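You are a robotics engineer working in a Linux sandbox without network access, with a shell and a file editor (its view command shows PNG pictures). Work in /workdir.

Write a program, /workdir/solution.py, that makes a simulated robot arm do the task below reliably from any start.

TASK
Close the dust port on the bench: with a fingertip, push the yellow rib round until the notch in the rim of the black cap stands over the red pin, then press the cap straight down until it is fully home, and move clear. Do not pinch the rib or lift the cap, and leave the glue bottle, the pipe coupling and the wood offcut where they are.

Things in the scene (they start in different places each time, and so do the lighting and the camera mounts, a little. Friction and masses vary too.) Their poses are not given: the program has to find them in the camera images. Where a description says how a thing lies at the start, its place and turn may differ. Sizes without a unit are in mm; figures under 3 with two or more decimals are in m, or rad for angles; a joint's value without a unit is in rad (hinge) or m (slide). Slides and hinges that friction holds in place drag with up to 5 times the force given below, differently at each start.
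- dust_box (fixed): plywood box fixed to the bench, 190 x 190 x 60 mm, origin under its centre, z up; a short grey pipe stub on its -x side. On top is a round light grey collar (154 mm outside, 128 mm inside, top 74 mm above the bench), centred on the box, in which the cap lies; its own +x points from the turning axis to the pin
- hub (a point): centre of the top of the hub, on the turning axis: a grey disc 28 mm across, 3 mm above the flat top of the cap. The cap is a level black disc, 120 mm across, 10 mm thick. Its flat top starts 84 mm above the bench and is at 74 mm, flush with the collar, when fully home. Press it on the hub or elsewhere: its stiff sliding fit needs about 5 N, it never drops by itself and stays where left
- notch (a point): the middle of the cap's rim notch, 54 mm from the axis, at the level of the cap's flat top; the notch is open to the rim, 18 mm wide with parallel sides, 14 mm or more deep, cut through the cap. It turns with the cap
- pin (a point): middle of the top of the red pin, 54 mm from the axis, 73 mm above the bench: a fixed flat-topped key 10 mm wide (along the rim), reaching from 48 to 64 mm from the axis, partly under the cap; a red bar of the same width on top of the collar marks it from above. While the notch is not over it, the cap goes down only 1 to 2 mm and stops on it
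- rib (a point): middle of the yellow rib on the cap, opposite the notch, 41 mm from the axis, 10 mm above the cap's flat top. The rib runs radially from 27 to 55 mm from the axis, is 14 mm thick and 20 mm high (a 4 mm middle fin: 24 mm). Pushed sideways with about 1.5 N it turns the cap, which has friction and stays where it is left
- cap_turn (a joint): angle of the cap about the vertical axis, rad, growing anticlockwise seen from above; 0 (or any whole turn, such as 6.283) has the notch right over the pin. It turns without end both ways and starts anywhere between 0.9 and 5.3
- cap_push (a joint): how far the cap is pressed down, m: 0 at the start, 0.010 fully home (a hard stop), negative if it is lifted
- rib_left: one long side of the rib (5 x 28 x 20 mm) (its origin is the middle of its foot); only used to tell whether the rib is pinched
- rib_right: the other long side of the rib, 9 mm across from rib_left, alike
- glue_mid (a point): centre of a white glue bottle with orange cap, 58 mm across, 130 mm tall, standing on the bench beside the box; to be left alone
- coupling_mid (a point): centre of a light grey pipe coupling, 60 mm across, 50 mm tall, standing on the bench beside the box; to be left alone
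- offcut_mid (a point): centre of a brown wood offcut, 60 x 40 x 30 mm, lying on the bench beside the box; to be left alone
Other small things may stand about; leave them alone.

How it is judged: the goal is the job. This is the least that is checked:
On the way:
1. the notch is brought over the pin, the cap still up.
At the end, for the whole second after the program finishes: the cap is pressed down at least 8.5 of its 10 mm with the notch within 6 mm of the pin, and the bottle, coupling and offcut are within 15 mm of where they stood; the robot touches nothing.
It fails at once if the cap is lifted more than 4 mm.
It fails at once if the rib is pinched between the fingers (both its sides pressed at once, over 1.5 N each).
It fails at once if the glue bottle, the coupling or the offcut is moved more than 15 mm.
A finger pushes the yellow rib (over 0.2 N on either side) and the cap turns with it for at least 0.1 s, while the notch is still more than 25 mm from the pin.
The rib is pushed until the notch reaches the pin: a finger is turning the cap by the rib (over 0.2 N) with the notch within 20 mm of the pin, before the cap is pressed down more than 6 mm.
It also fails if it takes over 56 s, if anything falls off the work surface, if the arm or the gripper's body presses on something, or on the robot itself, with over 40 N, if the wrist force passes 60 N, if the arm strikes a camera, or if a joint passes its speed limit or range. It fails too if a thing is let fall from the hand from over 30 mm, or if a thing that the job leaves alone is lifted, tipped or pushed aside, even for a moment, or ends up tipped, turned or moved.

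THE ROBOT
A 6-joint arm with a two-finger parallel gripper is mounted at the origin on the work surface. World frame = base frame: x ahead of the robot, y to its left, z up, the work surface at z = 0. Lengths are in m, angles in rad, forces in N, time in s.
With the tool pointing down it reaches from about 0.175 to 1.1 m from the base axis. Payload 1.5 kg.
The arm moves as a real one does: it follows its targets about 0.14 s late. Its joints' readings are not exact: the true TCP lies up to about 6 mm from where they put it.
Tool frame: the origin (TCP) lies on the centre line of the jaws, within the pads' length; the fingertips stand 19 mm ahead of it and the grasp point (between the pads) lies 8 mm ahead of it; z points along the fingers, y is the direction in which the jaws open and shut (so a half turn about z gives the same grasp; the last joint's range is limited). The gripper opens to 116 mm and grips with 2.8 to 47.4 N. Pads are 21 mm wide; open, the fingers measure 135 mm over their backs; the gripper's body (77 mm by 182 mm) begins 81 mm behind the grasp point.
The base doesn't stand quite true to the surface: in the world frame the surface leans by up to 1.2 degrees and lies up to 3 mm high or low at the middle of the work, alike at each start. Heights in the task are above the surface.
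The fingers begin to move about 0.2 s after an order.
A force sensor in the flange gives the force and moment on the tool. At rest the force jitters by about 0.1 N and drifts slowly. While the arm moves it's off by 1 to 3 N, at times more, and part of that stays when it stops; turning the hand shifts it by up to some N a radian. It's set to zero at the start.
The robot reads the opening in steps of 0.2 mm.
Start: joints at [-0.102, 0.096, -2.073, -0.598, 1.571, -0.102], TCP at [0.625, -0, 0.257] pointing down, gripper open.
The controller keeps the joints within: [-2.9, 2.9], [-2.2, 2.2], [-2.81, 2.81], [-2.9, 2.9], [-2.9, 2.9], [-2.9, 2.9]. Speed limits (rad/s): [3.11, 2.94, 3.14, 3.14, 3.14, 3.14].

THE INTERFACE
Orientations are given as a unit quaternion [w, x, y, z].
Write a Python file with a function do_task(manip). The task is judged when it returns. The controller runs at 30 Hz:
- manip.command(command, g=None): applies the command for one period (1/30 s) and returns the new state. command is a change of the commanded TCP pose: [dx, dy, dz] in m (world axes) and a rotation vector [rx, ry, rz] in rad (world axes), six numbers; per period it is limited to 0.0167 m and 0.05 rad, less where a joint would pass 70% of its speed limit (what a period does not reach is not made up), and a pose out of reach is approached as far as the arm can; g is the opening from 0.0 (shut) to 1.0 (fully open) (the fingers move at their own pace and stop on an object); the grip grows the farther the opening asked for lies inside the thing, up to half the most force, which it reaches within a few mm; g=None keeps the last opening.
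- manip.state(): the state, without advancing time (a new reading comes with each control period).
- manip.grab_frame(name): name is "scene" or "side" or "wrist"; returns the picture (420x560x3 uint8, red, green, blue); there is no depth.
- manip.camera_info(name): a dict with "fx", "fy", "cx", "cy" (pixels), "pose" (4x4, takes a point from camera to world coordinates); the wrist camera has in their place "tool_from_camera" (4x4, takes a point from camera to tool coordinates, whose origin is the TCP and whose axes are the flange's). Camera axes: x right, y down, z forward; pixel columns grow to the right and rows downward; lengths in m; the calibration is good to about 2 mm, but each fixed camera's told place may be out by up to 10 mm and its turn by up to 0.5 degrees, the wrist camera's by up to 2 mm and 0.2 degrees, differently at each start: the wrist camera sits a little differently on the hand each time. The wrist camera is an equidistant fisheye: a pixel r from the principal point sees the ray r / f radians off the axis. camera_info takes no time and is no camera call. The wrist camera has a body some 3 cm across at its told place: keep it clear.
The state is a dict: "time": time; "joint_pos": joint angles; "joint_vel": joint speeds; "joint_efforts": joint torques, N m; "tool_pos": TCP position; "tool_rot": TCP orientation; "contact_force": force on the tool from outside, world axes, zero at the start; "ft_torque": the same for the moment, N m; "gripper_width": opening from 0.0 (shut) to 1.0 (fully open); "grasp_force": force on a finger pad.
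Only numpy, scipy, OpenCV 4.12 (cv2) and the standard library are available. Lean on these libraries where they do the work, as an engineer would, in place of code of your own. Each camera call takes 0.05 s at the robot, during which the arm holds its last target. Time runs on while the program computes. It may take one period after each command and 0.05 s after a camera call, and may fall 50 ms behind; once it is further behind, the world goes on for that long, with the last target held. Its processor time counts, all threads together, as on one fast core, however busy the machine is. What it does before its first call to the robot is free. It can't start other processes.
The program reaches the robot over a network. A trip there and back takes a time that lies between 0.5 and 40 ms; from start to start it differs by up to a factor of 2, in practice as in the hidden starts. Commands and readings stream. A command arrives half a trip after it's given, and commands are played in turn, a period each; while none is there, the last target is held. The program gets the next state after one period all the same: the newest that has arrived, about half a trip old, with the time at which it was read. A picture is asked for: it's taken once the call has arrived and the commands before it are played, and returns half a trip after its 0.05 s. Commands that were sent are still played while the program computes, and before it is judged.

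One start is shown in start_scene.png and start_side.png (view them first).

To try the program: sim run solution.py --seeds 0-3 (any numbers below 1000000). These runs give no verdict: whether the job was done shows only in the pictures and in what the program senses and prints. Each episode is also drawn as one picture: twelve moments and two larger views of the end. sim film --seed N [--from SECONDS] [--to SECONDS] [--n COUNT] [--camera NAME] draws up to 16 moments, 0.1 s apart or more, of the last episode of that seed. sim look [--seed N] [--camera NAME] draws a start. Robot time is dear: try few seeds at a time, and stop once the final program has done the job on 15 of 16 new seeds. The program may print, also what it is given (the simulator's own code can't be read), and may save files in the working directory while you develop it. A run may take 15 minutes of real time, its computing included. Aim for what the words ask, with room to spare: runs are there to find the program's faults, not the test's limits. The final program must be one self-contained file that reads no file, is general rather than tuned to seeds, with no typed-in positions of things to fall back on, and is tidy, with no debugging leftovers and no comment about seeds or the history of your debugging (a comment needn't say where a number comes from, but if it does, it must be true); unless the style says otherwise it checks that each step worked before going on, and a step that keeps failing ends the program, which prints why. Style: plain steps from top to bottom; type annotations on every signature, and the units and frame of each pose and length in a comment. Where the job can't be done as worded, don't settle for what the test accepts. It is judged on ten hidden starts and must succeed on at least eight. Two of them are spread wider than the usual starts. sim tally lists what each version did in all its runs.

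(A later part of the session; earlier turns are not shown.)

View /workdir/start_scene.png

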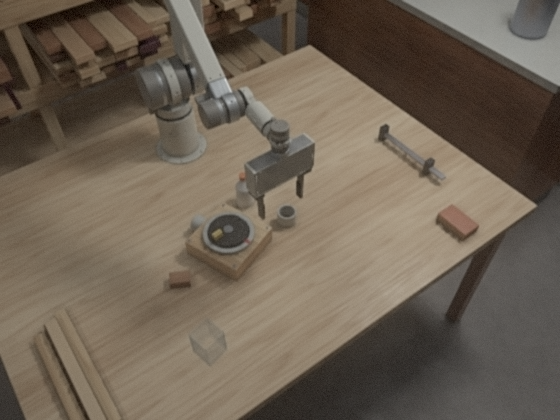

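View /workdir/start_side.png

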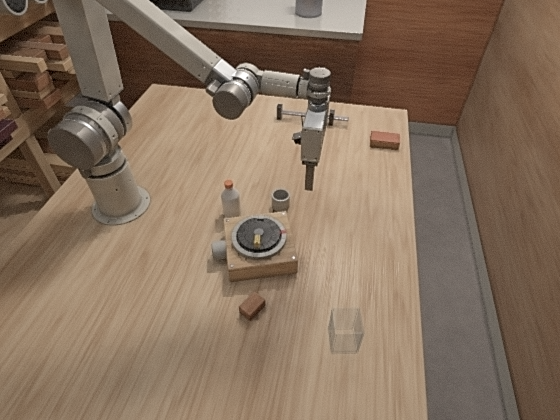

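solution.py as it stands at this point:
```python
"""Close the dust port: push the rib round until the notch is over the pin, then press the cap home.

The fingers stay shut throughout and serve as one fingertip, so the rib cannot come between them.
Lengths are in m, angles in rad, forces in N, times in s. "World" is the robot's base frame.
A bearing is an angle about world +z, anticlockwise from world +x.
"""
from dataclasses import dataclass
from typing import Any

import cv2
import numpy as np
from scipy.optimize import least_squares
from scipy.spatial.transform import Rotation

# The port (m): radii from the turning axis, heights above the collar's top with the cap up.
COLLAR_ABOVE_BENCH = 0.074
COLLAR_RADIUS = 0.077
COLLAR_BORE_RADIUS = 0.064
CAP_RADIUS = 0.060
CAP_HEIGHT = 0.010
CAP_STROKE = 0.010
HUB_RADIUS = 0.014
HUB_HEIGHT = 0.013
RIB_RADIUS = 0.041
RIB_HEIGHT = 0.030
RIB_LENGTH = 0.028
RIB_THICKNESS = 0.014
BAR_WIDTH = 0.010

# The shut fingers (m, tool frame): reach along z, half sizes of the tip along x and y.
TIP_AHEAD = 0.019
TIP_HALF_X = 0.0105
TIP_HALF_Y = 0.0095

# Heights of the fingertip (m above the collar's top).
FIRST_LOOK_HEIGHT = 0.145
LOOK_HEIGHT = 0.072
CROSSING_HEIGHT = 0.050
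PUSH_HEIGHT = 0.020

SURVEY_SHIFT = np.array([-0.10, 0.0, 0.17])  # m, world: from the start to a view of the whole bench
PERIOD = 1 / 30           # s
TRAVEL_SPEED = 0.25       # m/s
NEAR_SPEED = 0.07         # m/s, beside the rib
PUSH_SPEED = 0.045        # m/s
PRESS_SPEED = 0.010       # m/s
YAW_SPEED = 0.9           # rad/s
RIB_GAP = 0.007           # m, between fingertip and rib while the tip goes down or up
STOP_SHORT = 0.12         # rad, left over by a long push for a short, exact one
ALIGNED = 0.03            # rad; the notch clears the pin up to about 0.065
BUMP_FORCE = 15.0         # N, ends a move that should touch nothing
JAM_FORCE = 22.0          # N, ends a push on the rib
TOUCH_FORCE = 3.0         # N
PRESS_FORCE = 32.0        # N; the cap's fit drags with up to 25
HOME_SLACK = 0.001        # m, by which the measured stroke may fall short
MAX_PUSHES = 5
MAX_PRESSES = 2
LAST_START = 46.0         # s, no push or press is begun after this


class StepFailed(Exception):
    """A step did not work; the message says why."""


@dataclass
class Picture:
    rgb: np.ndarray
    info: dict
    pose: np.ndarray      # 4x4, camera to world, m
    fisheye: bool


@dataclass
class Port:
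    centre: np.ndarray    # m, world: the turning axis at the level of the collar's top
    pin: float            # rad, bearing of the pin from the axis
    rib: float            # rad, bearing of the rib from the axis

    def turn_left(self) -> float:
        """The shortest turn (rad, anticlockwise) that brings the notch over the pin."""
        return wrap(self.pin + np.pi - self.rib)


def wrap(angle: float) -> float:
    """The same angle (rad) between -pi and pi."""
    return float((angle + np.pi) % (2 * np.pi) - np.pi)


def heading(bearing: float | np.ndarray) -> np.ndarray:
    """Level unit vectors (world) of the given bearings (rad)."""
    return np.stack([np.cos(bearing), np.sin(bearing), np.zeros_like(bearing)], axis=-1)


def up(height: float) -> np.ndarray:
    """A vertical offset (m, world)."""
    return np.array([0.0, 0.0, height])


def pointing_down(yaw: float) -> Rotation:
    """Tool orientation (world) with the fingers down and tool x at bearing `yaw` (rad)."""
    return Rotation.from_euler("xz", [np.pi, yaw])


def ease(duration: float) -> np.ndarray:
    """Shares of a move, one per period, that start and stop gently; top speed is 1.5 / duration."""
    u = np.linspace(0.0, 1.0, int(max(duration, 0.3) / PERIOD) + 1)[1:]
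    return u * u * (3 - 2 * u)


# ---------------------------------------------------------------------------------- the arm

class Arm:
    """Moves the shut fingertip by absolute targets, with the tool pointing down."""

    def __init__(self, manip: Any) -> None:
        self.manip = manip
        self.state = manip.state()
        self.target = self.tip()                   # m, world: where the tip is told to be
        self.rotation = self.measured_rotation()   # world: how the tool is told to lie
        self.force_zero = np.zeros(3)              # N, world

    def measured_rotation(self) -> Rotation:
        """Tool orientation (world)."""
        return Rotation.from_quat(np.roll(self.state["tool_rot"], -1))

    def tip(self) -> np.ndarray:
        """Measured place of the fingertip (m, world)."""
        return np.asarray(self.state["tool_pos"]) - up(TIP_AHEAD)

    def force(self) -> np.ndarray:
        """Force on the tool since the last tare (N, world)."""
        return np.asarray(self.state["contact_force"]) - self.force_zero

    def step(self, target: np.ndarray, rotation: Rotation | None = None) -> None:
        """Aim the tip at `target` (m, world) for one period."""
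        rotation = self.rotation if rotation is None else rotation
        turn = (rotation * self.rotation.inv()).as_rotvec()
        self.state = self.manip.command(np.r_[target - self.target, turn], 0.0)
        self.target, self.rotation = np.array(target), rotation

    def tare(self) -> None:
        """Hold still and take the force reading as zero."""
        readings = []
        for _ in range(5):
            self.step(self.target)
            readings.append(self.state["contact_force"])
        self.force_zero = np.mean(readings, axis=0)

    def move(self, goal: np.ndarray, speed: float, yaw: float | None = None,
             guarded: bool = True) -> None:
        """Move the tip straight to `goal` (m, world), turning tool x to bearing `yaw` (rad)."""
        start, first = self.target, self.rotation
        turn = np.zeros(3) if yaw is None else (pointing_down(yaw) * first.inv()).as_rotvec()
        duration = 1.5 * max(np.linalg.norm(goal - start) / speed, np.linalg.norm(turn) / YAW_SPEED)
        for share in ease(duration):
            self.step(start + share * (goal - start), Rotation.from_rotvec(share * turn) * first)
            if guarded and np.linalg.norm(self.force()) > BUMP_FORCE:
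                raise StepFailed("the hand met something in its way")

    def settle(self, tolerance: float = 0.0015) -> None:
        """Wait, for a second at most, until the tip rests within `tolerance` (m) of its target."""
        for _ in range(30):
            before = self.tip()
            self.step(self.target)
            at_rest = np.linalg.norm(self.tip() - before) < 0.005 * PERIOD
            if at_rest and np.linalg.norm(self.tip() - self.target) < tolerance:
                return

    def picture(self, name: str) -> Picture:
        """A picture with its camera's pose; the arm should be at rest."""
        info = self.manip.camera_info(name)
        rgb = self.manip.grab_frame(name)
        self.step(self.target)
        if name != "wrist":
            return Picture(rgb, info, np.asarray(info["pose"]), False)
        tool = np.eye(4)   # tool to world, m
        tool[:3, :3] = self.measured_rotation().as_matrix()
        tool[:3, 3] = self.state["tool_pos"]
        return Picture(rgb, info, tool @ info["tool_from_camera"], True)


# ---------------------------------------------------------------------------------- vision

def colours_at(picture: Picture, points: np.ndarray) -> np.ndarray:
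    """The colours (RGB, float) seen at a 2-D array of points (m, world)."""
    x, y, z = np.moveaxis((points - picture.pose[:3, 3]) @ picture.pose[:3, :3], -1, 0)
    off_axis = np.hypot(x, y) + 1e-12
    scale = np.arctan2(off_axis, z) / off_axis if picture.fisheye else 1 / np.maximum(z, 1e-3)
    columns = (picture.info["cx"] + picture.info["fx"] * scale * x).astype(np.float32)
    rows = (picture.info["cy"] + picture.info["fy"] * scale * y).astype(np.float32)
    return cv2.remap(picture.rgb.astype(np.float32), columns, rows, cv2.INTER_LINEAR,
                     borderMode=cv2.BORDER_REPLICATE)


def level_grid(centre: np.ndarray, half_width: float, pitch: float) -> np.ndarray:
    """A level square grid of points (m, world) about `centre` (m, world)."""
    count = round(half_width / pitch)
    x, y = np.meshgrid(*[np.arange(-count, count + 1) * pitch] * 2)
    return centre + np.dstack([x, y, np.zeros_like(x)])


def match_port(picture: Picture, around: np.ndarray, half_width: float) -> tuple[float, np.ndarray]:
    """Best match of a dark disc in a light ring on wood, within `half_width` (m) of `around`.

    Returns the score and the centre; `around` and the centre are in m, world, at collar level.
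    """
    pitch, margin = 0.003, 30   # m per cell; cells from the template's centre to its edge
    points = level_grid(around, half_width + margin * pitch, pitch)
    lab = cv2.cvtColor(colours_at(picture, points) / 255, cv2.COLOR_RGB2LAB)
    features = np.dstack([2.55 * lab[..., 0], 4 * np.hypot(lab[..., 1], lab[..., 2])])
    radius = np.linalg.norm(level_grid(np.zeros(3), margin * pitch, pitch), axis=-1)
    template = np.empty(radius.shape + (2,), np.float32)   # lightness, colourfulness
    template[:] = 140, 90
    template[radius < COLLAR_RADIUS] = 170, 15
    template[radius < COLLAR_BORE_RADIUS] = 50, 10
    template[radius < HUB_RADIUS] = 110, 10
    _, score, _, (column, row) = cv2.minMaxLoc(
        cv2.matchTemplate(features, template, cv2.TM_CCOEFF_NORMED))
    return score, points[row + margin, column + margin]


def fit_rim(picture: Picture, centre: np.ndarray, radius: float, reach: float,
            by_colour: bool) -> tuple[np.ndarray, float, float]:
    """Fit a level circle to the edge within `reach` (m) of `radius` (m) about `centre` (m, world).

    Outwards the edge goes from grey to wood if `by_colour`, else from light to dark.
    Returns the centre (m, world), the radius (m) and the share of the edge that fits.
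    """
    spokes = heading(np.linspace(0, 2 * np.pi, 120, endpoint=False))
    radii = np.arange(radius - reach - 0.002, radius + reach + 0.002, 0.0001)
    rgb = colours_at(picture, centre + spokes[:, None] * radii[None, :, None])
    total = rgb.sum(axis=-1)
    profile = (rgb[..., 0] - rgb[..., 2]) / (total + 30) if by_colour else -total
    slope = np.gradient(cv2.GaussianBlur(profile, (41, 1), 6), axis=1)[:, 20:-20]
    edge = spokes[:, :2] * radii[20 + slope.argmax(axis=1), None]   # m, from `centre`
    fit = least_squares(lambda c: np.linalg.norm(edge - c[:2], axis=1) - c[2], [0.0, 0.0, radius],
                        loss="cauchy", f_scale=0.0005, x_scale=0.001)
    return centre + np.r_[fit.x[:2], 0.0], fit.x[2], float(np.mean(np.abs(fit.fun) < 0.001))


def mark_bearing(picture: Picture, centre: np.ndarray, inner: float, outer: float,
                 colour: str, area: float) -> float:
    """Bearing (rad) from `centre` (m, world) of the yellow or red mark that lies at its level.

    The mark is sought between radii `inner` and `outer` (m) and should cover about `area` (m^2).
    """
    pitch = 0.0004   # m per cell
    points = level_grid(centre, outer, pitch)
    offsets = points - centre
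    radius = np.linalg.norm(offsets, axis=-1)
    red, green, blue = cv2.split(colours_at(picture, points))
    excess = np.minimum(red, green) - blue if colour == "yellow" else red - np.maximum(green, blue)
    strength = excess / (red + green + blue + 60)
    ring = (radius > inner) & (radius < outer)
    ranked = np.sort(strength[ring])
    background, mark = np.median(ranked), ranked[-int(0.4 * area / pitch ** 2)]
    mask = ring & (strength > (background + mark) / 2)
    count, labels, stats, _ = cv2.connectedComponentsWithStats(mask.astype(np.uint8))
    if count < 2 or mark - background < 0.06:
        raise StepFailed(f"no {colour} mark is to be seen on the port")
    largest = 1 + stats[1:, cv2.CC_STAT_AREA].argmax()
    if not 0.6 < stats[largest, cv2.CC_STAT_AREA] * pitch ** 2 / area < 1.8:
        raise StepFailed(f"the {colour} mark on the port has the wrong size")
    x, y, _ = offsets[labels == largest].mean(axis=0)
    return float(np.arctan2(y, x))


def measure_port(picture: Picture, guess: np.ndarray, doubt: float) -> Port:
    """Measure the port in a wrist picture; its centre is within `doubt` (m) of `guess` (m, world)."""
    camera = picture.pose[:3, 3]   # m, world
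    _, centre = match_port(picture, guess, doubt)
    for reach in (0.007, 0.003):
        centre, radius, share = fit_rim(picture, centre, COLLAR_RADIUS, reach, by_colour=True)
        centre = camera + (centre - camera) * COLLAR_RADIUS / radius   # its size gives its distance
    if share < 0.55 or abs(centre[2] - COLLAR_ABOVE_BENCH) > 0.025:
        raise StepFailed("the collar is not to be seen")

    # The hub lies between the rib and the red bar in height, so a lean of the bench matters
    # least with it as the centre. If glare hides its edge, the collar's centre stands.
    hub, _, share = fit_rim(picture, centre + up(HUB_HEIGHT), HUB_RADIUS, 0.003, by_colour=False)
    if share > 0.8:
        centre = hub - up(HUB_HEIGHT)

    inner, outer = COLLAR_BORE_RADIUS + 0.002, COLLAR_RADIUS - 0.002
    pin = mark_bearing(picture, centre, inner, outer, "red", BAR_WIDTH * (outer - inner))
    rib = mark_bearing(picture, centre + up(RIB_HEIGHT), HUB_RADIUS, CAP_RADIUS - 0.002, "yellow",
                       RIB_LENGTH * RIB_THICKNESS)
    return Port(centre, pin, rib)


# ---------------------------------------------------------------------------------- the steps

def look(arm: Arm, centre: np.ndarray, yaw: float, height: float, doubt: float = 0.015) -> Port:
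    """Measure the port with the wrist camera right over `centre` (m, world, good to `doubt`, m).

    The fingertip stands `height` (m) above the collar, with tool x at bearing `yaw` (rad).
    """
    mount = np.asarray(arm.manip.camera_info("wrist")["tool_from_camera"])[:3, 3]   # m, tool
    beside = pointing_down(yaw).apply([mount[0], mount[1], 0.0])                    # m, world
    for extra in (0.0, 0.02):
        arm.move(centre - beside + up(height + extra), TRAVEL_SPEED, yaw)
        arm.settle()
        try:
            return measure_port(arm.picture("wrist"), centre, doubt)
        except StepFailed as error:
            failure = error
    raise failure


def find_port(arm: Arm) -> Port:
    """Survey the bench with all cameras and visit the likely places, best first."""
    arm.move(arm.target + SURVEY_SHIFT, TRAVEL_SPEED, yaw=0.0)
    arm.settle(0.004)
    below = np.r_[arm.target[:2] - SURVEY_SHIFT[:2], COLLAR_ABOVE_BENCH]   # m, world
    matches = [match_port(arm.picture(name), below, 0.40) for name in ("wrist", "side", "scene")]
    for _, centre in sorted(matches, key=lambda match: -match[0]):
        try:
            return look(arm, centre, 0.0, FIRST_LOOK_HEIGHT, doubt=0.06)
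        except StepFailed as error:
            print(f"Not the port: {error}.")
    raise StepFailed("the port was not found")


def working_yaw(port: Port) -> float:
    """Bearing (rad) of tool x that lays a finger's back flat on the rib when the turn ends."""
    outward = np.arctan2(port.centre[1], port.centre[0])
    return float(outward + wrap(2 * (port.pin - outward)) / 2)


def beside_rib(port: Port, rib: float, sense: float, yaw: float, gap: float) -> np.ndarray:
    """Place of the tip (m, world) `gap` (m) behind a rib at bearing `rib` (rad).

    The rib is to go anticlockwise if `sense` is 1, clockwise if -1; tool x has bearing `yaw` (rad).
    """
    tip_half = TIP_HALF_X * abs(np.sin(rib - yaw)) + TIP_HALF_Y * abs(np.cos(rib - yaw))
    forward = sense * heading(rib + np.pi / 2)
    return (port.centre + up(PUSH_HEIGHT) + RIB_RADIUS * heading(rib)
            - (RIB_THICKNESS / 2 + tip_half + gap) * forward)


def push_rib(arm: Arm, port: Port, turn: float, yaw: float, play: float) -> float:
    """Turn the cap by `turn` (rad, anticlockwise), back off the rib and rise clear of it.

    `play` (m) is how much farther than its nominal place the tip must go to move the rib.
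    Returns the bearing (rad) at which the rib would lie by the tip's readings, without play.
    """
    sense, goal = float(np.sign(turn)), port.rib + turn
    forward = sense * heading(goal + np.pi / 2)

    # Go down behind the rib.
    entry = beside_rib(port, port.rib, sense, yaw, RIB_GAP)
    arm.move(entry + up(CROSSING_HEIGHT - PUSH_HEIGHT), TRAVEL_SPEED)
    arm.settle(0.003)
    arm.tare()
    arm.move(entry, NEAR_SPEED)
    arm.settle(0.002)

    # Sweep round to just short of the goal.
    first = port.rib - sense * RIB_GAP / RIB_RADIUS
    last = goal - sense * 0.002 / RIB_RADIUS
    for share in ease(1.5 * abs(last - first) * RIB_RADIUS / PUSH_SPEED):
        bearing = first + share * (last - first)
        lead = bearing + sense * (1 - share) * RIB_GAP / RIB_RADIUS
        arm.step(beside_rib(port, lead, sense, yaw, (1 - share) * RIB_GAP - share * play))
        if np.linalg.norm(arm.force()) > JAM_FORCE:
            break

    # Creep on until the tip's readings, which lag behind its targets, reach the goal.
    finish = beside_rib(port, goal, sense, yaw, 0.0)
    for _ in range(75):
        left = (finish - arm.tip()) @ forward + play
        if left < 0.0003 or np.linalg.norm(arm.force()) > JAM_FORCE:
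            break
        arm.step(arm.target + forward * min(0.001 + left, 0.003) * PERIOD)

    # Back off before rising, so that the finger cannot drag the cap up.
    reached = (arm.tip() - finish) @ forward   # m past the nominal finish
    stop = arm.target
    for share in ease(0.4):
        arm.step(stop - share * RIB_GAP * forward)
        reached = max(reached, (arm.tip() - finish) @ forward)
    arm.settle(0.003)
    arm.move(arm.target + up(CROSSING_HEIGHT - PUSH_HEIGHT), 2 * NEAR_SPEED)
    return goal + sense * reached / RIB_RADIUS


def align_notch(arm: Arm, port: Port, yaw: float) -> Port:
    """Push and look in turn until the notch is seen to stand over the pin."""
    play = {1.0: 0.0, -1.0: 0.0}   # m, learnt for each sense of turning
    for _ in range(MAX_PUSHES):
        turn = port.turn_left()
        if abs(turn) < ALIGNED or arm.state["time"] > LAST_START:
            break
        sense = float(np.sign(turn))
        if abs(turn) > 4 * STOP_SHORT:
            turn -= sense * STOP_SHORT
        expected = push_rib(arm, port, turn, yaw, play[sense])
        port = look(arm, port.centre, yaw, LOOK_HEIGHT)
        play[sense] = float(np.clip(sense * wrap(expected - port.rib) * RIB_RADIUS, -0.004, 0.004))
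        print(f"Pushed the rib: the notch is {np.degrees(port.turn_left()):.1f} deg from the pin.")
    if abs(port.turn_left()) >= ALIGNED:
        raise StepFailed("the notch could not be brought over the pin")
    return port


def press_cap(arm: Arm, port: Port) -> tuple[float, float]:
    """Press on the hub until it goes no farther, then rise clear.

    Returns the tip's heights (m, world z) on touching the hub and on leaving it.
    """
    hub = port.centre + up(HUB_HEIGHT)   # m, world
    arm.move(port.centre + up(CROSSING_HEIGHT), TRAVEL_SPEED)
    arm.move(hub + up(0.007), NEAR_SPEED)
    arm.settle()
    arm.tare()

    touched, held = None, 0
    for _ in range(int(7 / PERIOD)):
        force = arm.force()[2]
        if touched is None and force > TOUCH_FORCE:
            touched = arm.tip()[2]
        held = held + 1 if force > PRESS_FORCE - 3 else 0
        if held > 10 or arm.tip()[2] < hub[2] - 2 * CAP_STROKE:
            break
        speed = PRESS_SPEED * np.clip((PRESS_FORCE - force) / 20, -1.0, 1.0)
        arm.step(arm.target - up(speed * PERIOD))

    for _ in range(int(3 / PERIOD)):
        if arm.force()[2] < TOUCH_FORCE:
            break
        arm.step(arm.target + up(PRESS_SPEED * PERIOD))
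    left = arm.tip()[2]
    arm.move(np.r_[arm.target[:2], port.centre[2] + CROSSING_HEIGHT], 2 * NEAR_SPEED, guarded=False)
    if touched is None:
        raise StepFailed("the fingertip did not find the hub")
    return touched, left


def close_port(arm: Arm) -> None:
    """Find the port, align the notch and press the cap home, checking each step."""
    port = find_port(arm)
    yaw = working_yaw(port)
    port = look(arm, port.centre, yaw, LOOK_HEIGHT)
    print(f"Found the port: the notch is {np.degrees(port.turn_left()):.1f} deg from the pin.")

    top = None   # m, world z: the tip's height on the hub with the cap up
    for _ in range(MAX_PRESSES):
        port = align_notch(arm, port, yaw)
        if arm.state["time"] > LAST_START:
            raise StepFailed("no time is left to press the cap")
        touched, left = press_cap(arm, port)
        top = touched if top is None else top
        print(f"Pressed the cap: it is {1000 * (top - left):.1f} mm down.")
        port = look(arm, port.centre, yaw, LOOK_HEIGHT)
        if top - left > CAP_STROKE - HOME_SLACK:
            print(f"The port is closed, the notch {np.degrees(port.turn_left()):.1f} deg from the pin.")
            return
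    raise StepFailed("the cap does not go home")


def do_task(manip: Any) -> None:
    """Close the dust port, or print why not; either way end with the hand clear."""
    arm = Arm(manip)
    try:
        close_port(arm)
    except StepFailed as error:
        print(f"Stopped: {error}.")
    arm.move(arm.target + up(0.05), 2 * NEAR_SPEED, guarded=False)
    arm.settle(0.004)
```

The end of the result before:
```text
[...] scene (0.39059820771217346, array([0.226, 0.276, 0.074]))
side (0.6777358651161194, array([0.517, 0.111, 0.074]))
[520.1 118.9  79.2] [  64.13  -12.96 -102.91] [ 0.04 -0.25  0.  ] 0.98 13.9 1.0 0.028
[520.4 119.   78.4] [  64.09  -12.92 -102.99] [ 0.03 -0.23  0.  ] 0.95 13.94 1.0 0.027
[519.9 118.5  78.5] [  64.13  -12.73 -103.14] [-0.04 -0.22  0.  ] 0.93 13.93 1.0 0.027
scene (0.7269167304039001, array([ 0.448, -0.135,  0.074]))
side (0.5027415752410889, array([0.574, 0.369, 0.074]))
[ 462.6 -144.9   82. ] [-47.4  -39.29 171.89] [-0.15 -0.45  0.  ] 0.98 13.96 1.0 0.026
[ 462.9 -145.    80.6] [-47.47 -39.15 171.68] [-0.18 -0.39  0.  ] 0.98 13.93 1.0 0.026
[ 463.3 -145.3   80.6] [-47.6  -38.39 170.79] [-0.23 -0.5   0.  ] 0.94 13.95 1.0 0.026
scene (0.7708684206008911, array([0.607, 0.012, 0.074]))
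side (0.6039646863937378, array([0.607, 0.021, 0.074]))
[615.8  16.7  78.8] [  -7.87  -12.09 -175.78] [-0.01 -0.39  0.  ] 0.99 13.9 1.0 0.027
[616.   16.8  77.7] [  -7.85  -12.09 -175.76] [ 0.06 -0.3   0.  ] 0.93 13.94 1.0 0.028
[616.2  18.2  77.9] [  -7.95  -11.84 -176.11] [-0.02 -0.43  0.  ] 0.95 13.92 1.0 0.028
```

```bash
cd /workdir; cat > dev/tail.py <<'E'

import pickle as _pk, time as _t
_do=do_task; _mp=measure_port; _LOG={'s':[],'pics':[],'ports':[]}
class _P:
    def __init__(s,m): s.m=m
    def __getattr__(s,n): return getattr(s.m,n)
_st=Arm.step
def _step(self,t,r=None):
    import sys
    _st(self,t,r); f=sys._getframe(1)
    _LOG['s'].append((self.state['time'],self.target.copy(),self.tip(),self.force(),f.f_code.co_name))
Arm.step=_step
def measure_port(p,g,d):
    _LOG['pics'].append((p.rgb,p.info,p.pose,g,d)); q=_mp(p,g,d); _LOG['ports'].append((q.centre,q.pin,q.rib))
    print('  t=%.1f'%_LOG['s'][-1][0],(q.centre*1e3).round(1),np.degrees([q.pin,q.rib]).round(2)); return q
_pc=press_cap
def press_cap(a,p):
    r=_pc(a,p); print('  touch-vision %.1f mm'%(1e3*(r[0]-p.centre[2]-HUB_HEIGHT))); return r
_pr=push_rib
def push_rib(a,p,t,y,pl):
    r=_pr(a,p,t,y,pl); print('  play %.1f goal %.2f expected %.2f'%(pl*1e3,np.degrees(wrap(p.rib+t)),np.degrees(wrap(r)))); return r
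def do_task(m):
    try: _do(m)
    finally: _pk.dump(_LOG,open('/workdir/dev/log_%d_%d.pkl'%(_t.time(),_LOG['ports'][0][0][0]*1e3 if _LOG['ports'] else 0),'wb'))
E
cat > dev/plot.py <<'E'
import sys,pickle,numpy as np,cv2
def plot(f):
    L=pickle.load(open(f,'rb')); s=L['s']; t=np.array([a[0] for a in s]); tg,tp,F=[np.array([a[i] for a in s]) for i in(1,2,3)]
    c=L['ports'][1][0]; W=1700
    out=[]
    for name,Y,lo,hi,g in(('tip z-collar mm',(np.c_[tg[:,2],tp[:,2]]-c[2])*1e3,-10,55,10),('err mm',(tp-tg)*1e3,-8,8,2),('F',F,-12,40,5)):
        im=np.full((270,W,3),255,np.uint8); X=(t/t[-1]*(W-1)).astype(int); py=lambda y:(269*(hi-y)/(hi-lo))
        for v in range(lo//g*g,hi,g): cv2.line(im,(0,int(py(v))),(W,int(py(v))),(220,)*3); cv2.putText(im,str(v),(0,int(py(v))),0,.4,(0,0,0))
        for v in range(0,int(t[-1]),2): cv2.putText(im,str(v),(int(v/t[-1]*W),265),0,.4,(0,0,0))
        for k in range(Y.shape[1]): cv2.polylines(im,[np.c_[X,np.clip(py(Y[:,k]),-5,275)].astype(np.int32)],False,[(0,0,255),(0,160,0),(255,0,0)][k])
        cv2.putText(im,name,(40,14),0,.5,(0,0,0)); out.append(im)
    return np.vstack(out)
cv2.imwrite('dev/m.png',np.vstack([plot(f) for f in sys.argv[1:]]))
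E
cat solution.py dev/tail.py > dev/logged.py; sim run dev/logged.py --seeds 0-1; python3 dev/plot.py dev/log_*
```

View /workdir/dev/m.png

```text
seed 0: ran (30.18 s, 0.08 s of it while the program computed)
  peaks (forces smoothed over 0.04 s; joint_speed as a share of its limit): {'wrist_N': 59.76, 'joint_speed': 0.33}
  printed:
      t=3.9 [ 462.8 -145.3   82.4] [-47.4  -39.35]
      t=5.8 [ 463.  -144.4   81.2] [-47.3  -39.37]
    Found the port: the notch is 172.1 deg from the pin.
      play 0.0 goal 125.83 expected 125.82
      t=15.6 [ 462.8 -144.6   81.1] [-47.36 126.03]
    Pushed the rib: the notch is 6.6 deg from the pin.
      play -0.1 goal 132.64 expected 132.33
      t=21.3 [ 462.9 -144.6   81.3] [-47.29 133.42]
    Pushed the rib: the notch is -0.7 deg from the pin.
      touch-vision -3.1 mm
    Pressed the cap: it is 10.0 mm down.
      t=27.7 [ 462.9 -144.5   81.2] [-47.25 133.47]
    The port is closed, the notch -0.7 deg from the pin.
seed 1: ran (28.83 s, 0.08 s of it while the program computed)
  peaks (forces smoothed over 0.04 s; joint_speed as a share of its limit): {'wrist_N': 55.65, 'joint_speed': 0.32}
  printed:
      t=4.2 [520.4 119.   79.9] [ 64.09 -12.99]
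      t=6.6 [519.4 117.5  78.7] [ 64.13 -12.88]
    Found the port: the notch is -103.0 deg from the pin.
      play 0.0 goal -108.99 expected -108.82
      t=14.5 [519.  117.6  78.5] [  64.07 -109.25]
    Pushed the rib: the notch is -6.7 deg from the pin.
      play -0.3 goal -115.93 expected -115.40
      t=20.4 [519.  117.6  78.4] [  64.12 -116.87]
    Pushed the rib: the notch is 1.0 deg from the pin.
      touch-vision -1.7 mm
    Pressed the cap: it is 10.1 mm down.
      t=26.7 [519.1 117.4  78.6] [  64.07 -116.94]
    The port is closed, the notch 1.0 deg from the pin.
seed 0 drawn, picture: /workdir/pics/film_7_0.png
seed 1 drawn, picture: /workdir/pics/film_7_1.png
2 run
```

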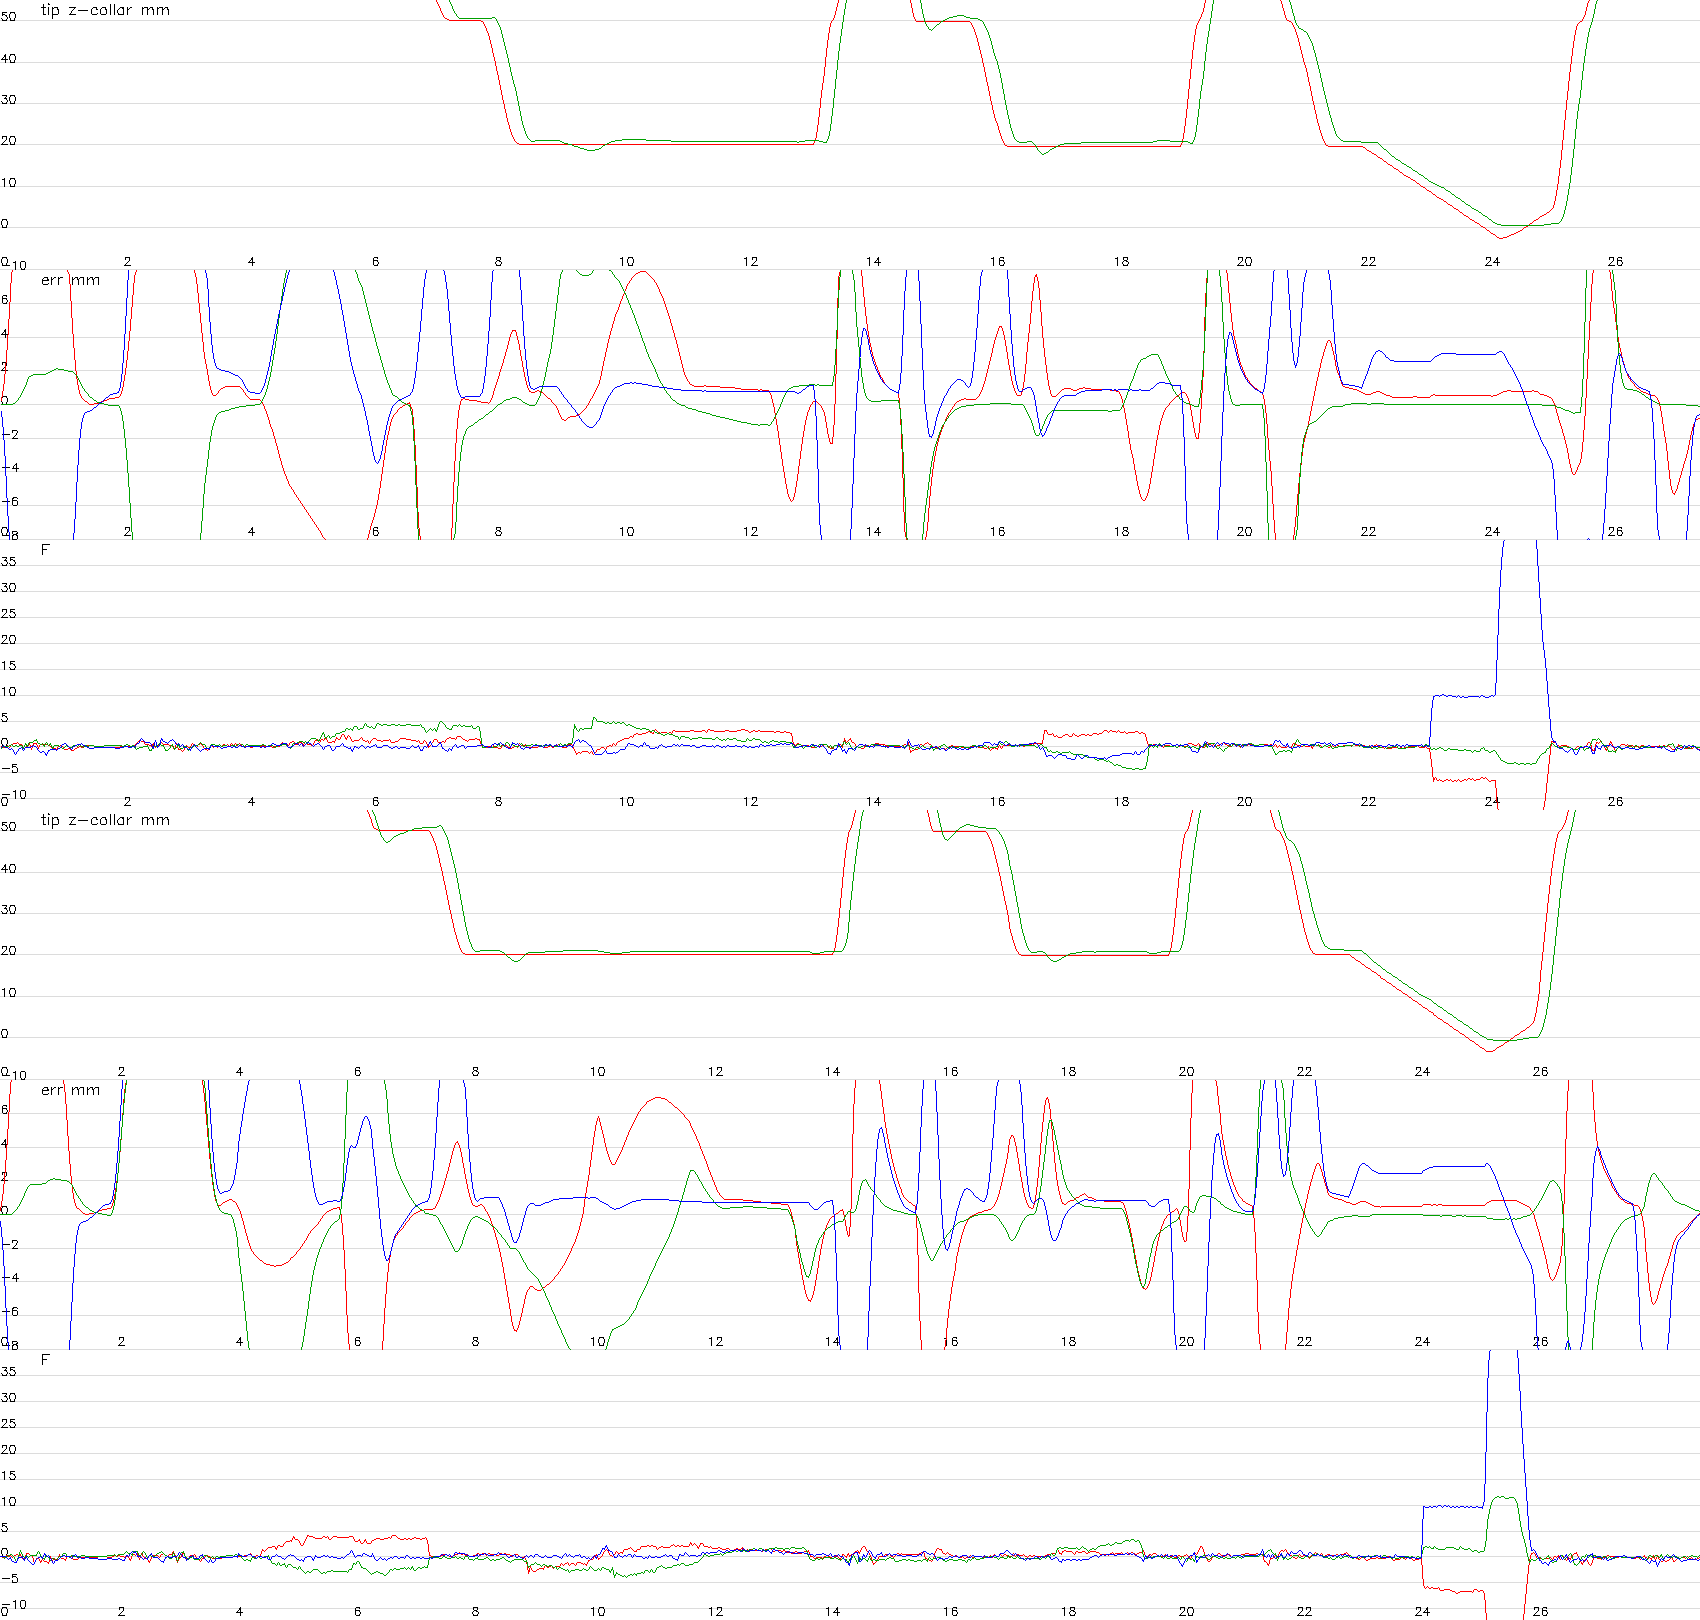

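```bash
cd /workdir; python3 - <<'E'
s=open('solution.py').read()
def rep(a,b):
    global s
    assert s.count(a)==1,a
    s=s.replace(a,b)
rep("PUSH_HEIGHT = 0.020","PUSH_HEIGHT = 0.018")
rep("PRESS_SPEED = 0.010       # m/s\n","FEEL_SPEED = 0.005        # m/s, towards and off the hub\nPRESS_SPEED = 0.0018      # m/s; the arm is stiff and late, so more would hit the stop hard\n")
rep("BUMP_FORCE = 15.0 ","BUMP_FORCE = 20.0 ")
rep("PRESS_FORCE = 32.0        # N; the cap's fit drags with up to 25\n","PRESS_FORCE = 29.0        # N, ends any press; the cap's fit drags with up to 25\nSTOP_FORCE = 6.0          # N, the rise over the fit's drag that marks the hard stop\n")
rep("LAST_START = 46.0 ","LAST_START = 42.0 ")
rep('''    first = port.rib - sense * RIB_GAP / RIB_RADIUS
    last = goal - sense * 0.002 / RIB_RADIUS
    for share in ease(1.5 * abs(last - first) * RIB_RADIUS / PUSH_SPEED):
        bearing = first + share * (last - first)
        lead = bearing + sense * (1 - share) * RIB_GAP / RIB_RADIUS
        arm.step(beside_rib(port, lead, sense, yaw, (1 - share) * RIB_GAP - share * play))
''','''    for share in ease(1.5 * (abs(turn) * RIB_RADIUS + RIB_GAP) / PUSH_SPEED + 0.2):
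        gap = (1 - share) * RIB_GAP + share * (CREEP_LENGTH - play)
        arm.step(beside_rib(port, port.rib + share * turn, sense, yaw, gap))
''')
rep("STOP_SHORT = 0.12 ","CREEP_LENGTH = 0.002      # m, the slow end of each push\nSTOP_SHORT = 0.10 ")
a=s.index("def press_cap"); b=s.index("def close_port")
s=s[:a]+'''def touch_hub(arm: Arm, port: Port) -> float:
    """Lower the tip onto the hub; returns its height there (m, world z)."""
    hub = port.centre + up(HUB_HEIGHT)   # m, world
    arm.move(port.centre + up(CROSSING_HEIGHT), TRAVEL_SPEED)
    arm.move(hub + up(0.005), NEAR_SPEED)
    arm.settle()
    arm.tare()
    while arm.force()[2] < TOUCH_FORCE:
        if arm.target[2] < hub[2] - 2 * CAP_STROKE:
            raise StepFailed("the fingertip did not find the hub")
        arm.step(arm.target - up(FEEL_SPEED * PERIOD))
    return float(arm.tip()[2])


def press_cap(arm: Arm, port: Port, top: float) -> float:
    """With the tip on the hub, press until the cap stops, then rise clear.

    `top` is the tip's height (m, world z) on the hub with the cap up.
    Returns how far down the cap is left (m), read as the load comes off.
    """
    drag = []   # N, while the cap slides
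    while top - arm.target[2] < 1.5 * CAP_STROKE and arm.force()[2] < PRESS_FORCE:
        if top - arm.tip()[2] < CAP_STROKE - HOME_SLACK or not drag:
            drag.append(arm.force()[2])
        elif arm.force()[2] > np.median(drag) + STOP_FORCE:
            break
        arm.step(arm.target - up(PRESS_SPEED * PERIOD))

    while arm.force()[2] > TOUCH_FORCE and arm.target[2] < top:
        arm.step(arm.target + up(FEEL_SPEED * PERIOD))
    depth = top - arm.tip()[2]
    arm.move(np.r_[arm.target[:2], port.centre[2] + CROSSING_HEIGHT], 2 * NEAR_SPEED, guarded=False)
    return float(depth)


'''+s[b:]
rep('''        touched, left = press_cap(arm, port)
        top = touched if top is None else top
        print(f"Pressed the cap: it is {1000 * (top - left):.1f} mm down.")
''','''        touched = touch_hub(arm, port)
        top = touched if top is None else top
        depth = press_cap(arm, port, top)
        print(f"Pressed the cap: it is {1000 * depth:.1f} mm down.")
''')
rep("if top - left > CAP_STROKE","if depth > CAP_STROKE")
open('solution.py','w').write(s)
t=open('dev/tail.py').read()
t=t.replace("_pc=press_cap\ndef press_cap","_pc=touch_hub\ndef touch_hub").replace("r[0]-p.centre","r-p.centre")
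open('dev/tail.py','w').write(t)
E
mkdir -p dev/old; mv dev/log_* dev/old; cat solution.py dev/tail.py > dev/logged.py; sim run dev/logged.py --seeds 3-6; python3 dev/plot.py $(ls dev/log_* | head -2)
```

View /workdir/dev/m.png

```text
seed 3: ran (34.17 s, 0.09 s of it while the program computed)
  peaks (forces smoothed over 0.04 s; joint_speed as a share of its limit): {'wrist_N': 22.86, 'joint_speed': 0.31}
  printed:
      t=4.0 [478.   33.7  81.7] [22.35 57.67]
      t=5.4 [477.9  33.7  80.1] [22.33 57.57]
    Found the port: the notch is 144.8 deg from the pin.
      play 0.0 goal -163.40 expected -163.58
      t=14.5 [477.9  33.6  80.2] [  22.34 -163.36]
    Pushed the rib: the notch is 5.7 deg from the pin.
      play -0.2 goal -157.66 expected -158.12
      t=20.1 [477.9  33.6  80.2] [  22.33 -157.48]
    Pushed the rib: the notch is -0.2 deg from the pin.
      touch-vision -3.0 mm
    Pressed the cap: it is 10.0 mm down.
      t=31.7 [477.8  33.6  80.3] [  22.29 -157.38]
    The port is closed, the notch -0.3 deg from the pin.
seed 4: ran (33.4 s, 0.08 s of it while the program computed)
  peaks (forces smoothed over 0.04 s; joint_speed as a share of its limit): {'wrist_N': 22.02, 'joint_speed': 0.3}
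  printed:
      t=4.2 [665.8  98.1  77.8] [-22.26  83.38]
      t=5.3 [665.9  97.7  76.9] [-22.32  83.3 ]
    Found the port: the notch is 74.4 deg from the pin.
      play 0.0 goal 151.95 expected 151.95
      t=12.8 [665.8  97.8  76.8] [-22.25 151.04]
    Pushed the rib: the notch is 6.7 deg from the pin.
      play 0.7 goal 157.75 expected 158.41
      t=19.2 [665.8  97.8  76.8] [-22.26 157.72]
    Pushed the rib: the notch is 0.0 deg from the pin.
      touch-vision -0.6 mm
    Pressed the cap: it is 10.0 mm down.
      t=31.2 [665.7  97.8  76.9] [-22.14 157.81]
    The port is closed, the notch 0.0 deg from the pin.
seed 5: ran (36.94 s, 0.09 s of it while the program computed)
  peaks (forces smoothed over 0.04 s; joint_speed as a share of its limit): {'wrist_N': 22.23, 'joint_speed': 0.19}
  printed:
      t=3.9 [616.1  16.6  79.3] [ -7.79 -12.18]
      t=4.8 [616.1  16.5  78.3] [ -7.86 -12.06]
    Found the port: the notch is -175.8 deg from the pin.
      play 0.0 goal 177.87 expected 178.01
      t=16.0 [616.   16.5  78.3] [  -7.84 -179.71]
    Pushed the rib: the notch is -8.1 deg from the pin.
      play 1.6 goal 172.16 expected 170.19
      t=22.8 [616.   16.5  78.3] [ -7.86 172.33]
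    Pushed the rib: the notch is -0.2 deg from the pin.
      touch-vision -1.4 mm
    Pressed the cap: it is 10.1 mm down.
      t=34.8 [615.9  16.4  78.2] [ -7.78 172.28]
    The port is closed, the notch -0.1 deg from the pin.
seed 6: ran (35.23 s, 0.07 s of it while the program computed)
  peaks (forces smoothed over 0.04 s; joint_speed as a share of its limit): {'wrist_N': 22.14, 'joint_speed': 0.31}
  printed:
      t=4.2 [ 592.6 -125.5   82. ] [ -34.3  -110.32]
      t=5.8 [ 592.5 -125.4   81.1] [ -34.24 -110.22]
    Found the port: the notch is -104.0 deg from the pin.
      play 0.0 goal 151.49 expected 151.51
      t=14.4 [ 592.4 -125.6   81.1] [-34.32 152.39]
    Pushed the rib: the notch is -6.7 deg from the pin.
      play 0.6 goal 145.68 expected 144.71
      t=20.7 [ 592.4 -125.7   81.1] [-34.27 145.81]
    Pushed the rib: the notch is -0.1 deg from the pin.
      touch-vision -3.4 mm
    Pressed the cap: it is 10.1 mm down.
      t=33.1 [ 592.3 -125.6   81.1] [-34.19 145.91]
    The port is closed, the notch -0.1 deg from the pin.
seed 3 drawn, picture: /workdir/pics/film_11_3.png
seed 4 drawn, picture: /workdir/pics/film_11_4.png
seed 5 drawn, picture: /workdir/pics/film_11_5.png
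seed 6 drawn, picture: /workdir/pics/film_11_6.png
4 run
```

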